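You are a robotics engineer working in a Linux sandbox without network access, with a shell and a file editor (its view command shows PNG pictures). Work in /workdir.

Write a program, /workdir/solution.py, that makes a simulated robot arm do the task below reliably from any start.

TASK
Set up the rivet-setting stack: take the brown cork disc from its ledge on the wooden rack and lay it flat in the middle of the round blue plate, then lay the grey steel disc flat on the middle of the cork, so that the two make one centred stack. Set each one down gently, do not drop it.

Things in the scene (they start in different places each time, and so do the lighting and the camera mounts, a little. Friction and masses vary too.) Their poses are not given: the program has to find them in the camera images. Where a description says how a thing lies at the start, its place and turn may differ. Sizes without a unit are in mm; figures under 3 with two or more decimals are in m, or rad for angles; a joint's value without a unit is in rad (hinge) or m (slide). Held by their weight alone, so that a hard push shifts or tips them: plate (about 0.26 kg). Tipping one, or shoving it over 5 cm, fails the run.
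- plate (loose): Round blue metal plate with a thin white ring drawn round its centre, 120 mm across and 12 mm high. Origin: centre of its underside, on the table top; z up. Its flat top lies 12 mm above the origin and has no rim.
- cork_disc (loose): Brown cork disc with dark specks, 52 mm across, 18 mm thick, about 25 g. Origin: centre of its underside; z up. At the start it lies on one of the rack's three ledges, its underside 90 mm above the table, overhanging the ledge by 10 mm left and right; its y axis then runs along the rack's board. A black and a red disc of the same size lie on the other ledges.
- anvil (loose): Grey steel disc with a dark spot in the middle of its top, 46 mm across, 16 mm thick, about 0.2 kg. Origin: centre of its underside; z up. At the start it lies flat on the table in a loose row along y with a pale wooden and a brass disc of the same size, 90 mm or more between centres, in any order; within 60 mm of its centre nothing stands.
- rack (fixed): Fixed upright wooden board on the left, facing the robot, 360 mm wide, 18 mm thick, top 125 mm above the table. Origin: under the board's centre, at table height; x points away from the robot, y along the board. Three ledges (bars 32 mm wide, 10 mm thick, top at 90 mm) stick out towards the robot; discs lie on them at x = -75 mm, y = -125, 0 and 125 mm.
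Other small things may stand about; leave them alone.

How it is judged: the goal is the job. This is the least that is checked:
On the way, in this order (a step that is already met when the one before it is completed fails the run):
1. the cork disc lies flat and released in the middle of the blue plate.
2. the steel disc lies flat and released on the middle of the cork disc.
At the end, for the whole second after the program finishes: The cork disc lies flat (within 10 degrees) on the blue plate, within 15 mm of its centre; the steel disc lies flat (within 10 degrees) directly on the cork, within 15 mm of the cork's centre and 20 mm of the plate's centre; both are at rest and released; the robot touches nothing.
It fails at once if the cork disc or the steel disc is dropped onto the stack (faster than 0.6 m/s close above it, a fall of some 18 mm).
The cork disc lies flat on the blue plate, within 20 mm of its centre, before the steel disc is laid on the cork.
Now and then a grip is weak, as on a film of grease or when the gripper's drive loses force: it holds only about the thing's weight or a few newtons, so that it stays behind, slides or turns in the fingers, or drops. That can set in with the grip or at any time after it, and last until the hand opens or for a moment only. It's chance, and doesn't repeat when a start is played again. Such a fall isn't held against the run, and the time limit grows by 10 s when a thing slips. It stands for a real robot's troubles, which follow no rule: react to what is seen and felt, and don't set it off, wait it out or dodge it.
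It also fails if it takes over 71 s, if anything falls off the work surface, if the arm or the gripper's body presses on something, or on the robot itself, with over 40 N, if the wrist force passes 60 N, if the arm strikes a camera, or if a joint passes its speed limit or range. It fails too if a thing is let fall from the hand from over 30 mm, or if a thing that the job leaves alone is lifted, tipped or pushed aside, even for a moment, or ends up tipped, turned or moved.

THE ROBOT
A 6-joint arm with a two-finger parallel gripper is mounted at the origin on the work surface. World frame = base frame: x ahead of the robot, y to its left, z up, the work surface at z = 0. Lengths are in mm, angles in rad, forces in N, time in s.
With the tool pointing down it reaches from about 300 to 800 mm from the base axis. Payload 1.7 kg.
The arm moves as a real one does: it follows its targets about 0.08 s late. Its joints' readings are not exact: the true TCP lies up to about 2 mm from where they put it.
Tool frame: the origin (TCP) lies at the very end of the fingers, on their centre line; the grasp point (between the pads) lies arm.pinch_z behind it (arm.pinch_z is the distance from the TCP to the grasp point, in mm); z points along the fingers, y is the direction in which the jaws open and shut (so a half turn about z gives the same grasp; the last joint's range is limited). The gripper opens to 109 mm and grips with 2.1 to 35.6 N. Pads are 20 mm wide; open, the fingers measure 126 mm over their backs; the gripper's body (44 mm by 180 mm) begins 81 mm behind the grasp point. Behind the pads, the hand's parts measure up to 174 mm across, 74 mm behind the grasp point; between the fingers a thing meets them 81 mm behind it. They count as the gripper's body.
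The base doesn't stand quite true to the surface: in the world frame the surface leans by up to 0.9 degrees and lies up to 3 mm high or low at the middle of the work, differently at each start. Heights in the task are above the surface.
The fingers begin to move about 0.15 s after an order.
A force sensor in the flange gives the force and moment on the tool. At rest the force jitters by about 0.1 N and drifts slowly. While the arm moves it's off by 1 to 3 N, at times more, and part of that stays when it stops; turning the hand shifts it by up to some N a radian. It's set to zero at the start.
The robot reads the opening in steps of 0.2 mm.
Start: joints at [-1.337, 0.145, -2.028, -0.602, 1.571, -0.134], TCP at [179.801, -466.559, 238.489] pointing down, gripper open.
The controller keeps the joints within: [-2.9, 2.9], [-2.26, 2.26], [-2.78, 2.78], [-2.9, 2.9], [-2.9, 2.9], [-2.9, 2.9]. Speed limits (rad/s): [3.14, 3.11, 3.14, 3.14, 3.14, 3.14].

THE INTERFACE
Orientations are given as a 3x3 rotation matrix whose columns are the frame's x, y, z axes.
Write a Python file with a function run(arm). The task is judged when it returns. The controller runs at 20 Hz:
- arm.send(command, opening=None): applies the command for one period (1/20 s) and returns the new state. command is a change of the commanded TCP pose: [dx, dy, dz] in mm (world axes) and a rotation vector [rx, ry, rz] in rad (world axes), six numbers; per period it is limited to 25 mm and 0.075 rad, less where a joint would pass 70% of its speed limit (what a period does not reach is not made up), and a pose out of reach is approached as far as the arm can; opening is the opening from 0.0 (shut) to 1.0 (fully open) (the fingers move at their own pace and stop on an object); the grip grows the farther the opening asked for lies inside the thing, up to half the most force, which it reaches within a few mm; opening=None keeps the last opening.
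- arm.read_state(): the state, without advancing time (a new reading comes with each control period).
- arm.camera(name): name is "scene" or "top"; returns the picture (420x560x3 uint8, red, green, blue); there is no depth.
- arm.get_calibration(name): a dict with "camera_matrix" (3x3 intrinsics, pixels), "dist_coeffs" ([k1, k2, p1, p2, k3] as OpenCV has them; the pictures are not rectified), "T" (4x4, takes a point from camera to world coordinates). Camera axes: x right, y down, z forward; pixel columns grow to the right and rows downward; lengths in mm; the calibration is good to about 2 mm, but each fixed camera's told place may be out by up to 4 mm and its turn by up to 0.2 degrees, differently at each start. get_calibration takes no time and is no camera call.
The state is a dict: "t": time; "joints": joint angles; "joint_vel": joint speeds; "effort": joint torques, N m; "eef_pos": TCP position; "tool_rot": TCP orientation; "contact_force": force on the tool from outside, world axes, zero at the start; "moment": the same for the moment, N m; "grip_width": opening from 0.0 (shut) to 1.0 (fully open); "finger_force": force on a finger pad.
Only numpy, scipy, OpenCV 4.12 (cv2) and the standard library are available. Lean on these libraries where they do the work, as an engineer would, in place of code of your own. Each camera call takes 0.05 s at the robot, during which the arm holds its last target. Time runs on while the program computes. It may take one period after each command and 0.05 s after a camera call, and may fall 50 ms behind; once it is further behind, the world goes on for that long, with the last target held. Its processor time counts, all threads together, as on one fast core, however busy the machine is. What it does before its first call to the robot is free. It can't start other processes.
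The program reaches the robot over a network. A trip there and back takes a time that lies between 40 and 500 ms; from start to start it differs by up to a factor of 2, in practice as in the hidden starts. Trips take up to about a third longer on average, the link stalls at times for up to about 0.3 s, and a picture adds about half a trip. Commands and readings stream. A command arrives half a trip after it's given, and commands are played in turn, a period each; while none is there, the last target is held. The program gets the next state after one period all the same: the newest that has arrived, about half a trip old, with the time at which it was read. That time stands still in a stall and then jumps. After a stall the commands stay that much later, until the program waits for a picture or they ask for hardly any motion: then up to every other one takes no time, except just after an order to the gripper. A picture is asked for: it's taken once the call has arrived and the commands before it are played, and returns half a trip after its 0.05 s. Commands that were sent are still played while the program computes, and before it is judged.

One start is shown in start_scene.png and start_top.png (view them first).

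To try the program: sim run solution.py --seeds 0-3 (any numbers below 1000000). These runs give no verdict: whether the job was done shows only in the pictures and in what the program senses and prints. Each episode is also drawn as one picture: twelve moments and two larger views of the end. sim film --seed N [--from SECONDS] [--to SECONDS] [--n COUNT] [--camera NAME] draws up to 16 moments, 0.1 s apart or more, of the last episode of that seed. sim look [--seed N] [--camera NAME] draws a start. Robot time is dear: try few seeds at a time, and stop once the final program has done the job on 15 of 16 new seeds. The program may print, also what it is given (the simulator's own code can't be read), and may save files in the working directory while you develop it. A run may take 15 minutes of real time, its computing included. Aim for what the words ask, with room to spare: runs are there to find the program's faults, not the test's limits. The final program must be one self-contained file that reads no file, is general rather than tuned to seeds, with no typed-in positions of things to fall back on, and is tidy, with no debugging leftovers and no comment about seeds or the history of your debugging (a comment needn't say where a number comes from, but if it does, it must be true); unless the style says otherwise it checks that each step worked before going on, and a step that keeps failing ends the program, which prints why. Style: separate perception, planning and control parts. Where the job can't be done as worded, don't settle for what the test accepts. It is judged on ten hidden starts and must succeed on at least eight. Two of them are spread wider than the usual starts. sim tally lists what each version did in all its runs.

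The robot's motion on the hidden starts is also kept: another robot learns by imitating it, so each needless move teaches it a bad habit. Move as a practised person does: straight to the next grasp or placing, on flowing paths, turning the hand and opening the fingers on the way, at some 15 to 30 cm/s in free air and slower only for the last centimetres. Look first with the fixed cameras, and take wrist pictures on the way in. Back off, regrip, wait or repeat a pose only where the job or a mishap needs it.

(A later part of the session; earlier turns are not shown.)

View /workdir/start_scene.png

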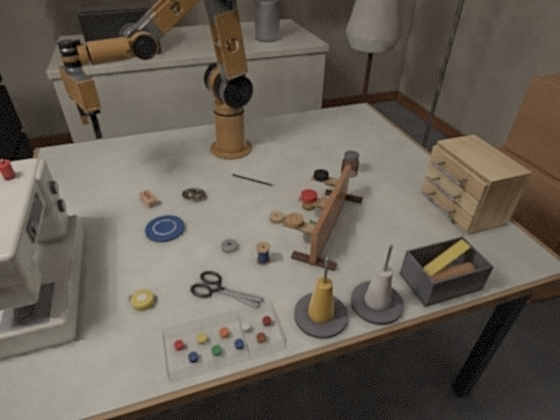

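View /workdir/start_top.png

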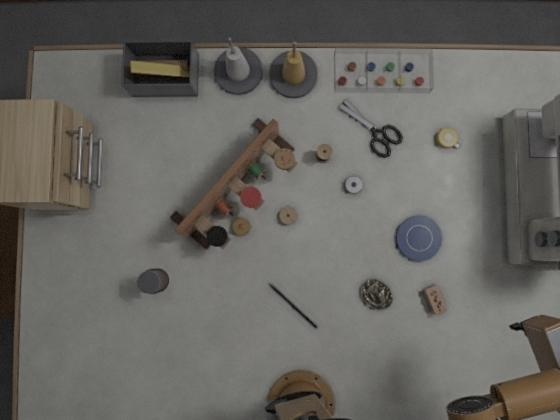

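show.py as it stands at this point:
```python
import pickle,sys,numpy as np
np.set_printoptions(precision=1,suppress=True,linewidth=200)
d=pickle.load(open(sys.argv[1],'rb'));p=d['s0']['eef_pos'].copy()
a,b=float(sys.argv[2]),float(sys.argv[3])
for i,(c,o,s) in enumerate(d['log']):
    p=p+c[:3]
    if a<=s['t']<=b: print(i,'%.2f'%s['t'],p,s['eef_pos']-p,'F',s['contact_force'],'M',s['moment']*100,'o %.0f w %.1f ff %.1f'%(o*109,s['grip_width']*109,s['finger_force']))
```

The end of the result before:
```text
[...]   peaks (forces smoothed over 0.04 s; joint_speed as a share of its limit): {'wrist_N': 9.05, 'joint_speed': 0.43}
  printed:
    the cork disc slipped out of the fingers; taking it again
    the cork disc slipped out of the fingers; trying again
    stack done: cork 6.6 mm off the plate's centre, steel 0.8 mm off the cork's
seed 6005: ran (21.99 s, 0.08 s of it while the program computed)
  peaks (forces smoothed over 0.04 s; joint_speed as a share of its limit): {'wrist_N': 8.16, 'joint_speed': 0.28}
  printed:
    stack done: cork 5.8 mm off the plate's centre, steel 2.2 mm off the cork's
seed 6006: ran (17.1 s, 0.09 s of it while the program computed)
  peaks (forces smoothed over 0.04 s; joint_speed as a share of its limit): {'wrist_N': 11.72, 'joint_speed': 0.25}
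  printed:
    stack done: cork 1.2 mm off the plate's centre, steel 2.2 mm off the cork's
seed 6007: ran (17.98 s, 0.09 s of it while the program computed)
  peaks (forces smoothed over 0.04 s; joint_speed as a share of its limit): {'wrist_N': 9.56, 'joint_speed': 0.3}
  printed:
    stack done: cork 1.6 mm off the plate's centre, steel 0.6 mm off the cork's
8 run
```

```bash
cd /workdir; sim film --seed 6004 --from 4 --to 15 --n 16 | tee /tmp/o; cp $(awk '{print $2}' /tmp/o) /tmp/f.png; sim run solution.py --seeds 6008-6015 | grep -v drawn; ls pics | grep _60
```

View /tmp/f.png

```text
picture: /workdir/pics/part_2_6004.png
seed 6008: ran (18.94 s, 0.08 s of it while the program computed)
  peaks (forces smoothed over 0.04 s; joint_speed as a share of its limit): {'wrist_N': 18.81, 'joint_speed': 0.25}
  printed:
    stack done: cork 3.3 mm off the plate's centre, steel 2.9 mm off the cork's
seed 6009: ran (17.31 s, 0.09 s of it while the program computed)
  peaks (forces smoothed over 0.04 s; joint_speed as a share of its limit): {'wrist_N': 18.42, 'joint_speed': 0.34}
  printed:
    stack done: cork 2.3 mm off the plate's centre, steel 3.1 mm off the cork's
seed 6010: ran (19.26 s, 0.08 s of it while the program computed)
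  peaks (forces smoothed over 0.04 s; joint_speed as a share of its limit): {'wrist_N': 6.64, 'joint_speed': 0.26}
  printed:
    stack done: cork 1.1 mm off the plate's centre, steel 3.0 mm off the cork's
seed 6011: ran (16.98 s, 0.09 s of it while the program computed)
  peaks (forces smoothed over 0.04 s; joint_speed as a share of its limit): {'wrist_N': 10.87, 'joint_speed': 0.31}
  printed:
    stack done: cork 3.7 mm off the plate's centre, steel 3.5 mm off the cork's
seed 6012: ran (17.59 s, 0.1 s of it while the program computed)
  peaks (forces smoothed over 0.04 s; joint_speed as a share of its limit): {'wrist_N': 15.71, 'joint_speed': 0.25}
  printed:
    stack done: cork 0.8 mm off the plate's centre, steel 0.4 mm off the cork's
seed 6013: ran (16.0 s, 0.08 s of it while the program computed)
  peaks (forces smoothed over 0.04 s; joint_speed as a share of its limit): {'wrist_N': 7.7, 'joint_speed': 0.34}
  printed:
    stack done: cork 1.0 mm off the plate's centre, steel 3.1 mm off the cork's
seed 6014: ran (17.24 s, 0.08 s of it while the program computed)
  peaks (forces smoothed over 0.04 s; joint_speed as a share of its limit): {'wrist_N': 10.12, 'joint_speed': 0.32}
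  printed:
    stack done: cork 0.7 mm off the plate's centre, steel 3.8 mm off the cork's
seed 6015: ran (15.71 s, 0.09 s of it while the program computed)
  peaks (forces smoothed over 0.04 s; joint_speed as a share of its limit): {'wrist_N': 12.73, 'joint_speed': 0.26}
  printed:
    stack done: cork 3.6 mm off the plate's centre, steel 1.0 mm off the cork's
8 run
film_52_6000.png
film_52_6001.png
film_52_6002.png
film_52_6003.png
film_52_6004.png
film_52_6005.png
film_52_6006.png
film_52_6007.png
film_60_6008.png
film_60_6009.png
film_60_6010.png
film_60_6011.png
film_60_6012.png
film_60_6013.png
film_60_6014.png
film_60_6015.png
part_2_6004.png
```

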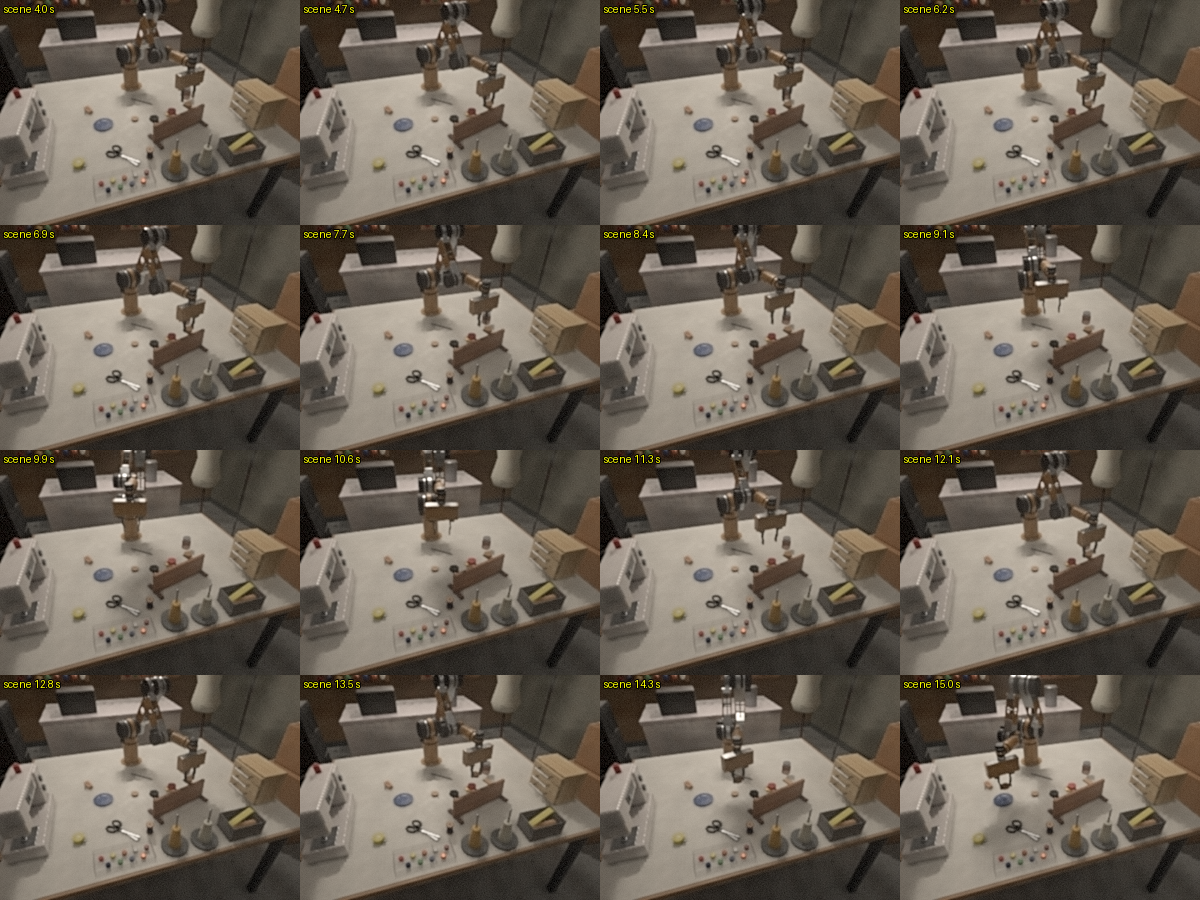

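```bash
cd /workdir; python3 - <<'E'
import cv2,glob,numpy as np
F=sorted(glob.glob('pics/film_52_60*')+glob.glob('pics/film_60_60*'))
T=[cv2.convertScaleAbs(cv2.imread(f)[675+130:675+340,600+90:600+420],alpha=1.3) for f in F]
T=[cv2.resize(t,None,fx=1.45,fy=1.45,interpolation=cv2.INTER_CUBIC) for t in T]
cv2.imwrite('/tmp/a.png',np.vstack([np.hstack(T[i:i+4]) for i in range(0,16,4)]))
E
mv logs/* old/; (cat solution.py wrap.py; echo "INJECT={}") > dev.py; sim run dev.py --seeds 6004; python3 show.py logs/*.pkl 4.2 5.6 | cut -c1-130; python3 show.py logs/*.pkl 8 9.8 | cut -c1-130
```

View /tmp/a.png

```text
seed 6004: ran (17.95 s, 0.08 s of it while the program computed)
  peaks (forces smoothed over 0.04 s; joint_speed as a share of its limit): {'wrist_N': 12.09, 'joint_speed': 0.43}
  printed:
    stack done: cork 1.3 mm off the plate's centre, steel 1.0 mm off the cork's
    /workdir/logs/16710560907.pkl
seed 6004 drawn, picture: /workdir/pics/film_61_6004.png
1 run
76 4.23 [511.2 247.5  96.7] [-0.1  1.1 13.2] F [ 2.1 -0.1  1.2] M [ 1.2 -1.6  0.9] o 76 w 75.9 ff 0.0
77 4.28 [511.2 247.5  95.5] [-0.3  1.  10.3] F [1.7 0.7 1.5] M [-0.3  0.3  0.9] o 38 w 75.9 ff 0.0
78 4.33 [511.2 247.5  94.5] [-0.5  0.9  7. ] F [ 1.7 -0.5  0.6] M [-1.6 -0.2  0.6] o 38 w 75.9 ff 0.0
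79 4.38 [511.2 247.5  94.5] [-0.6  0.9  4.8] F [2.4 0.8 0.7] M [ 0.  -1.4  0.8] o 38 w 75.9 ff 0.0
80 4.43 [511.2 247.5  94.5] [-0.5  0.9  3. ] F [2.4 0.6 0.4] M [-0.9 -0.9  1. ] o 38 w 75.9 ff 0.0
81 4.48 [511.2 247.5  94.5] [-0.4  1.   2.3] F [2.4 0.4 0.7] M [-0.7 -0.2  0.1] o 38 w 73.5 ff 0.0
82 4.53 [511.2 247.5  94.5] [-0.3  1.   2.1] F [2.4 0.8 0.9] M [-0.4 -0.8  0. ] o 38 w 67.4 ff 0.0
83 4.58 [511.2 247.5  94.5] [-0.3  1.   2.2] F [2.3 0.5 0.9] M [-0.9 -1.6  0.5] o 38 w 60.2 ff 0.0
84 4.63 [511.2 247.5  94.5] [-0.2  0.9  2.2] F [2.6 0.8 0.9] M [0.3 0.6 0.6] o 38 w 52.5 ff 0.0
85 4.67 [511.2 247.5  94.5] [-0.1  0.7  2.2] F [2.2 0.6 0.9] M [1.2 1.3 1.6] o 38 w 51.7 ff 17.8
86 4.73 [511.2 247.5  94.5] [0.1 0.5 2.2] F [1.8 0.6 3.1] M [ 5.3  9.4 -0.3] o 38 w 51.7 ff 17.8
87 4.78 [511.2 247.5  94.5] [0.3 0.4 2.2] F [1.3 1.  4.8] M [ 7.3 15.9  1.7] o 38 w 51.7 ff 17.8
88 4.83 [511.2 247.5  95.5] [0.5 0.3 1.1] F [0.9 1.2 6. ] M [13.  19.9  0.6] o 38 w 51.7 ff 17.8
89 4.88 [511.2 247.5  96.7] [ 0.6  0.2 -0.1] F [0.9 1.7 6.4] M [15.2 21.8  0.8] o 38 w 51.7 ff 17.8
90 4.93 [511.2 247.5  99.2] [ 0.6  0.2 -2.6] F [1.3 1.8 6.1] M [20.5 11.   0.6] o 38 w 51.7 ff 17.8
91 4.98 [511.2 247.5 102.5] [ 0.6  0.1 -5.9] F [1.1 2.  6.5] M [21.3 11.1  0. ] o 38 w 51.7 ff 17.8
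92 5.03 [511.2 247.5 107.1] [  0.4  -0.1 -10.4] F [ 2.1 -0.1  1.4] M [ 1.5 -6.2  0.3] o 38 w 51.7 ff 17.8
93 5.08 [511.2 247.5 113.1] [ -0.8  -0.6 -16.3] F [ 1.8 -0.1 -0.3] M [-0.1 -0.5  1.1] o 38 w 51.7 ff 17.8
94 5.13 [511.2 247.4 120.3] [ -2.5  -1.3 -21.4] F [ 1.7  0.  -0.2] M [-0.8  1.6  0.6] o 38 w 51.7 ff 17.8
95 5.18 [511.  245.8 126. ] [ -2.8   0.1 -22.6] F [ 1.2  1.  -1.2] M [-0.6  0.7  0. ] o 38 w 51.7 ff 17.8
96 5.23 [510.4 241.7 130.6] [ -1.8   4.3 -20.4] F [ 2.2  0.6 -0.2] M [ 0.6 -1.1 -0.3] o 38 w 51.7 ff 17.8
97 5.28 [509.4 234.8 134.3] [ -0.1  11.1 -16.4] F [2.4 0.3 0.1] M [ 4.2 -2.5  0.2] o 38 w 51.7 ff 17.8
98 5.33 [508.  225.6 136.8] [  1.7  18.8 -11.7] F [ 2.2  0.7 -1.4] M [4.1 3.9 0.3] o 38 w 51.7 ff 17.8
99 5.38 [506.4 214.4 138.2] [ 4.5 26.4 -6.4] F [2.7 1.7 1.7] M [ 7.2 -3.4  1.1] o 38 w 51.7 ff 17.8
100 5.43 [504.5 201.5 138.7] [ 6.7 32.9 -1.9] F [3.3 1.9 0.4] M [ 7.8 -2.4  0.9] o 38 w 51.7 ff 17.8
101 5.48 [502.5 187.8 138.3] [ 7.4 37.3  0.9] F [1.3 2.1 1.3] M [ 5.5 -3.5  0.7] o 38 w 51.7 ff 17.8
102 5.53 [500.5 174.1 137.4] [ 6.4 39.2  1.9] F [ 1.   1.7 -0.2] M [ 4.2 -0.1  0.4] o 38 w 51.7 ff 17.8
103 5.58 [498.5 160.4 136.1] [ 5.6 39.6  2.7] F [2.2 2.2 3.6] M [1.6 0.3 0.6] o 38 w 51.7 ff 17.8
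152 8.03 [ 436.4 -265.8   21.2] [ 0.4 -1.1  6.3] F [2.  0.8 0.4] M [-0.4  1.2  0.5] o 38 w 51.7 ff 17.8
153 8.08 [ 436.4 -265.8   20.3] [ 0.2 -0.9  5.5] F [2.  0.5 0.7] M [-0.1  0.4  0.2] o 38 w 51.7 ff 17.8
154 8.13 [ 436.4 -265.8   19.6] [ 0.  -0.8  4.7] F [2.5 0.6 0.7] M [-0.8 -1.3  1.1] o 38 w 51.7 ff 17.8
155 8.18 [ 436.4 -265.8   18.9] [-0.1 -0.7  4.1] F [3.2 0.8 0.3] M [-0.6 -0.4  1.7] o 38 w 51.7 ff 17.8
156 8.22 [ 436.4 -265.8   18.2] [-0.1 -0.7  3.8] F [2.4 0.7 0.1] M [0.3 0.2 1.6] o 38 w 51.7 ff 17.8
157 8.28 [ 436.4 -265.8   17.6] [-0.1 -0.7  3.4] F [2.1 0.1 0.4] M [-0.8  0.2  0.8] o 38 w 51.7 ff 17.8
158 8.33 [ 436.4 -265.8   17. ] [-0.1 -0.7  3.3] F [1.5 0.4 0.7] M [-1.  -0.5  1. ] o 38 w 51.7 ff 17.8
159 8.38 [ 436.4 -265.8   16.4] [-0.1 -0.7  3.2] F [1.8 0.6 0.7] M [0.  0.1 1.3] o 38 w 51.7 ff 17.8
160 8.43 [ 436.4 -265.8   15.8] [-0.  -0.7  3.2] F [2.4 0.5 0.3] M [-0.3 -0.3  1.1] o 38 w 51.7 ff 17.8
161 8.47 [ 436.4 -265.8   15.2] [-0.  -0.8  3.3] F [1.8 0.6 0.6] M [-0.8 -0.8 -1. ] o 38 w 51.7 ff 17.8
162 8.53 [ 436.4 -265.8   14.6] [-0.  -0.8  3.3] F [2.  0.2 0.1] M [-0.7 -0.6 -0.4] o 38 w 51.7 ff 17.8
163 8.58 [ 436.4 -265.8   14. ] [-0.  -0.8  3.2] F [1.8 0.9 0.8] M [-0.2  0.2  0.9] o 38 w 51.7 ff 17.8
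164 8.62 [ 436.4 -265.8   13.4] [-0.  -0.8  3.3] F [2.1 0.5 0.1] M [-0.5 -0.2  0.4] o 38 w 51.7 ff 17.8
165 8.68 [ 436.4 -265.8   12.8] [-0.  -0.8  3.3] F [1.9 0.6 0.8] M [-0.5  0.2 -0. ] o 38 w 51.7 ff 17.8
166 8.73 [ 436.4 -265.8   12.2] [-0.  -0.8  3.2] F [2.2 0.2 0.7] M [ 0.1 -0.4 -0.1] o 38 w 51.7 ff 17.8
167 8.78 [ 436.4 -265.8   11.6] [-0.  -0.8  3.1] F [2.5 0.3 0.6] M [-1.  -0.3  1.8] o 38 w 51.7 ff 17.8
168 8.83 [ 436.4 -265.8   11. ] [ 0.1 -0.8  3.3] F [1.7 1.4 5.5] M [23.8 15.8  1.2] o 38 w 51.7 ff 17.8
169 8.88 [ 436.4 -265.8   14.3] [ 0.6 -1.2  0. ] F [0.7 1.3 7.8] M [37.7 24.8  0.2] o 38 w 51.7 ff 17.8
170 8.93 [ 436.4 -265.8   14.3] [ 1.1 -1.6 -0. ] F [0.4 1.9 9.9] M [49.3 33.4  1.9] o 76 w 51.7 ff 17.8
171 8.98 [ 436.4 -265.8   14.9] [ 1.5 -1.9 -0.6] F [ 0.6  2.3 13.4] M [61.3 40.9  1.9] o 76 w 51.7 ff 17.9
172 9.03 [ 436.4 -265.8   15.5] [ 1.6 -2.  -1.2] F [1.2 1.9 7.5] M [42.  19.3  0.1] o 76 w 51.7 ff 17.8
173 9.08 [ 436.4 -265.8   16.1] [ 1.6 -2.  -1.5] F [2.4 1.  0.8] M [-1.6 -1.5  0.8] o 76 w 51.7 ff 17.8
174 9.12 [ 436.4 -265.8   16.7] [ 1.3 -1.8 -2.1] F [ 2.4  0.4 -0.4] M [-0.2 -0.3  0.3] o 76 w 51.7 ff 17.8
175 9.18 [ 436.4 -265.8   17.3] [ 0.9 -1.5 -2.6] F [2.3 0.5 0.2] M [1.1 0.4 0.1] o 76 w 53.4 ff 0.0
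176 9.23 [ 436.4 -265.8   17.3] [ 0.9 -1.5 -1.9] F [2.4 0.5 0.3] M [ 0.1  0.7 -0.3] o 76 w 59.1 ff 0.0
177 9.28 [ 436.4 -265.8   18.4] [ 1.1 -1.5 -1.9] F [3.1 0.2 0. ] M [ 0.8 -1.   0.8] o 76 w 66.2 ff 0.0
178 9.32 [ 436.4 -265.8   19.5] [ 1.3 -1.5 -2.1] F [ 2.  -0.6 -0.4] M [ 0.9 -0.8  0.8] o 76 w 71.6 ff 0.0
179 9.38 [ 436.4 -265.8   21.9] [ 1.6 -1.6 -3.4] F [ 2.4 -0.7 -0.4] M [-0.4 -0.7  0.5] o 76 w 74.7 ff 0.0
180 9.43 [ 436.4 -265.8   25.2] [ 1.5 -1.5 -6.2] F [ 2.4 -0.2 -0.2] M [-1.1 -1.4  0.8] o 76 w 75.6 ff 0.0
181 9.48 [ 436.4 -265.8   29.6] [  1.   -1.1 -10.1] F [ 2.4 -0.1  0.2] M [ 0.6 -0.4  1.2] o 76 w 75.9 ff 0.0
182 9.53 [ 436.4 -265.8   35.5] [  0.5  -0.7 -15. ] F [ 2.1  0.  -0.5] M [-0.5 -1.3  1.2] o 76 w 75.9 ff 0.0
183 9.58 [ 436.4 -265.8   43. ] [  0.1  -0.4 -20.5] F [ 1.9  0.6 -0.7] M [-0.2 -0.5  1.3] o 76 w 75.9 ff 0.0
184 9.63 [ 436.5 -265.    52.2] [ -0.3  -1.  -26.4] F [ 1.9  1.  -0.5] M [ 1.  -1.2  0.8] o 76 w 75.9 ff 0.0
185 9.68 [ 437.1 -262.2   62.4] [ -1.   -3.7 -31.9] F [ 2.8  0.8 -0.8] M [-1.1 -0.2  0.8] o 76 w 75.9 ff 0.0
186 9.73 [ 438.2 -257.4   71.2] [ -2.1  -8.5 -34.7] F [ 3.5  0.5 -0.8] M [-0.3 -1.3  0.6] o 76 w 75.9 ff 0.0
187 9.78 [ 439.7 -250.3   78.7] [ -3.7 -15.3 -34.6] F [ 3.5  1.2 -0.7] M [-2.5 -0.9 -0.3] o 76 w 75.9 ff 0.0
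```

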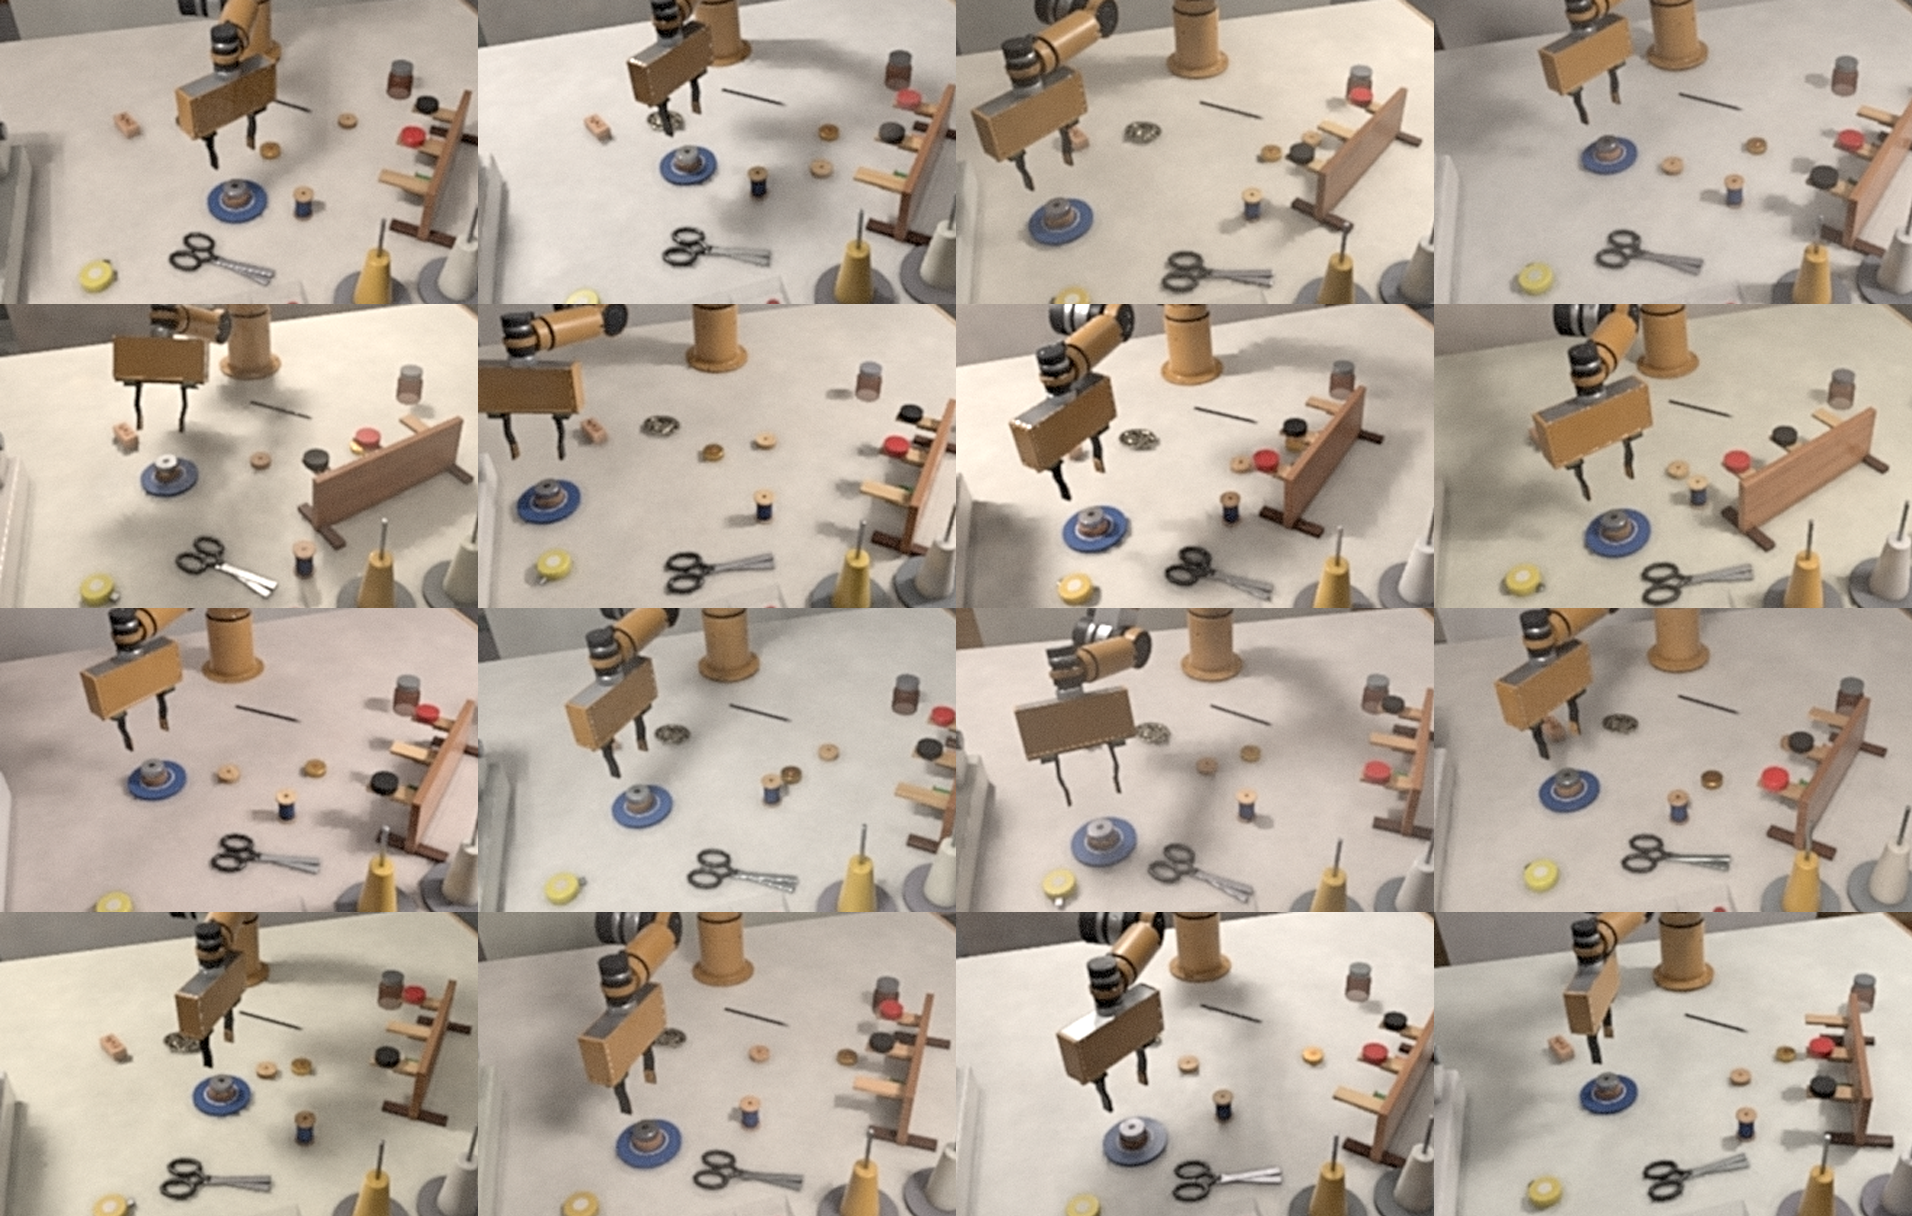

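```bash
cd /workdir; python3 -c "
import ast,re;s=open('solution.py').read();t=ast.parse(s)
names=[n.name for n in ast.walk(t) if isinstance(n,(ast.FunctionDef,ast.ClassDef))]+re.findall(r'^([A-Z_]+) =',s,re.M)
print('unused:',[n for n in names if len(re.findall(r'\b'+n+r'\b',s))<2])"; grep -nE '^(import|from)|open\(|seed' solution.py; cat parts/*.py | cmp - solution.py && echo same; sim tally | tail -8; mkdir -p dev_files; mv t[0-9]*.py ana.py zz.py pp.py show.py fk.py sub.py probe.py wrap.py dev.py offline.py parts data logs old looks looks2 dev_files/; ls
```

```text
unused: ['run']
7:from collections import deque
8:from dataclasses import dataclass
9:from itertools import permutations, product
11:import cv2
12:import numpy as np
13:from scipy.interpolate import BSpline
14:from scipy.spatial.transform import Rotation
same
version 10, dev.py: 1 runs, on seeds 7; peak wrist force 19 N, highest fall 0 mm, largest shift of a thing to be left alone 0 mm
version 11, dev.py: 1 runs, on seeds 1; peak wrist force 10 N, highest fall 48 mm, largest shift of a thing to be left alone 0 mm
version 12, dev.py: 1 runs, on seeds 1042; peak wrist force 13 N, highest fall 0 mm, largest shift of a thing to be left alone 0 mm
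version 13, dev.py: 2 runs, on seeds 1042,1088; peak wrist force 13 N, highest fall 0 mm, largest shift of a thing to be left alone 0 mm
version 14, solution.py: 8 runs, on seeds 5000-5007; peak wrist force 19 N, highest fall 0 mm, largest shift of a thing to be left alone 0 mm
version 15, dev.py: 3 runs, on seeds 5001,5004-5005; peak wrist force 19 N, highest fall 0 mm, largest shift of a thing to be left alone 0 mm
version 16, solution.py as it stands: 16 runs, on seeds 6000-6015; peak wrist force 20 N, highest fall 0 mm, largest shift of a thing to be left alone 0 mm
version 17, dev.py: 1 runs, on seeds 6004; peak wrist force 12 N, highest fall 0 mm, largest shift of a thing to be left alone 0 mm
dev_files
pics
solution.py
start_scene.png
start_top.png
```

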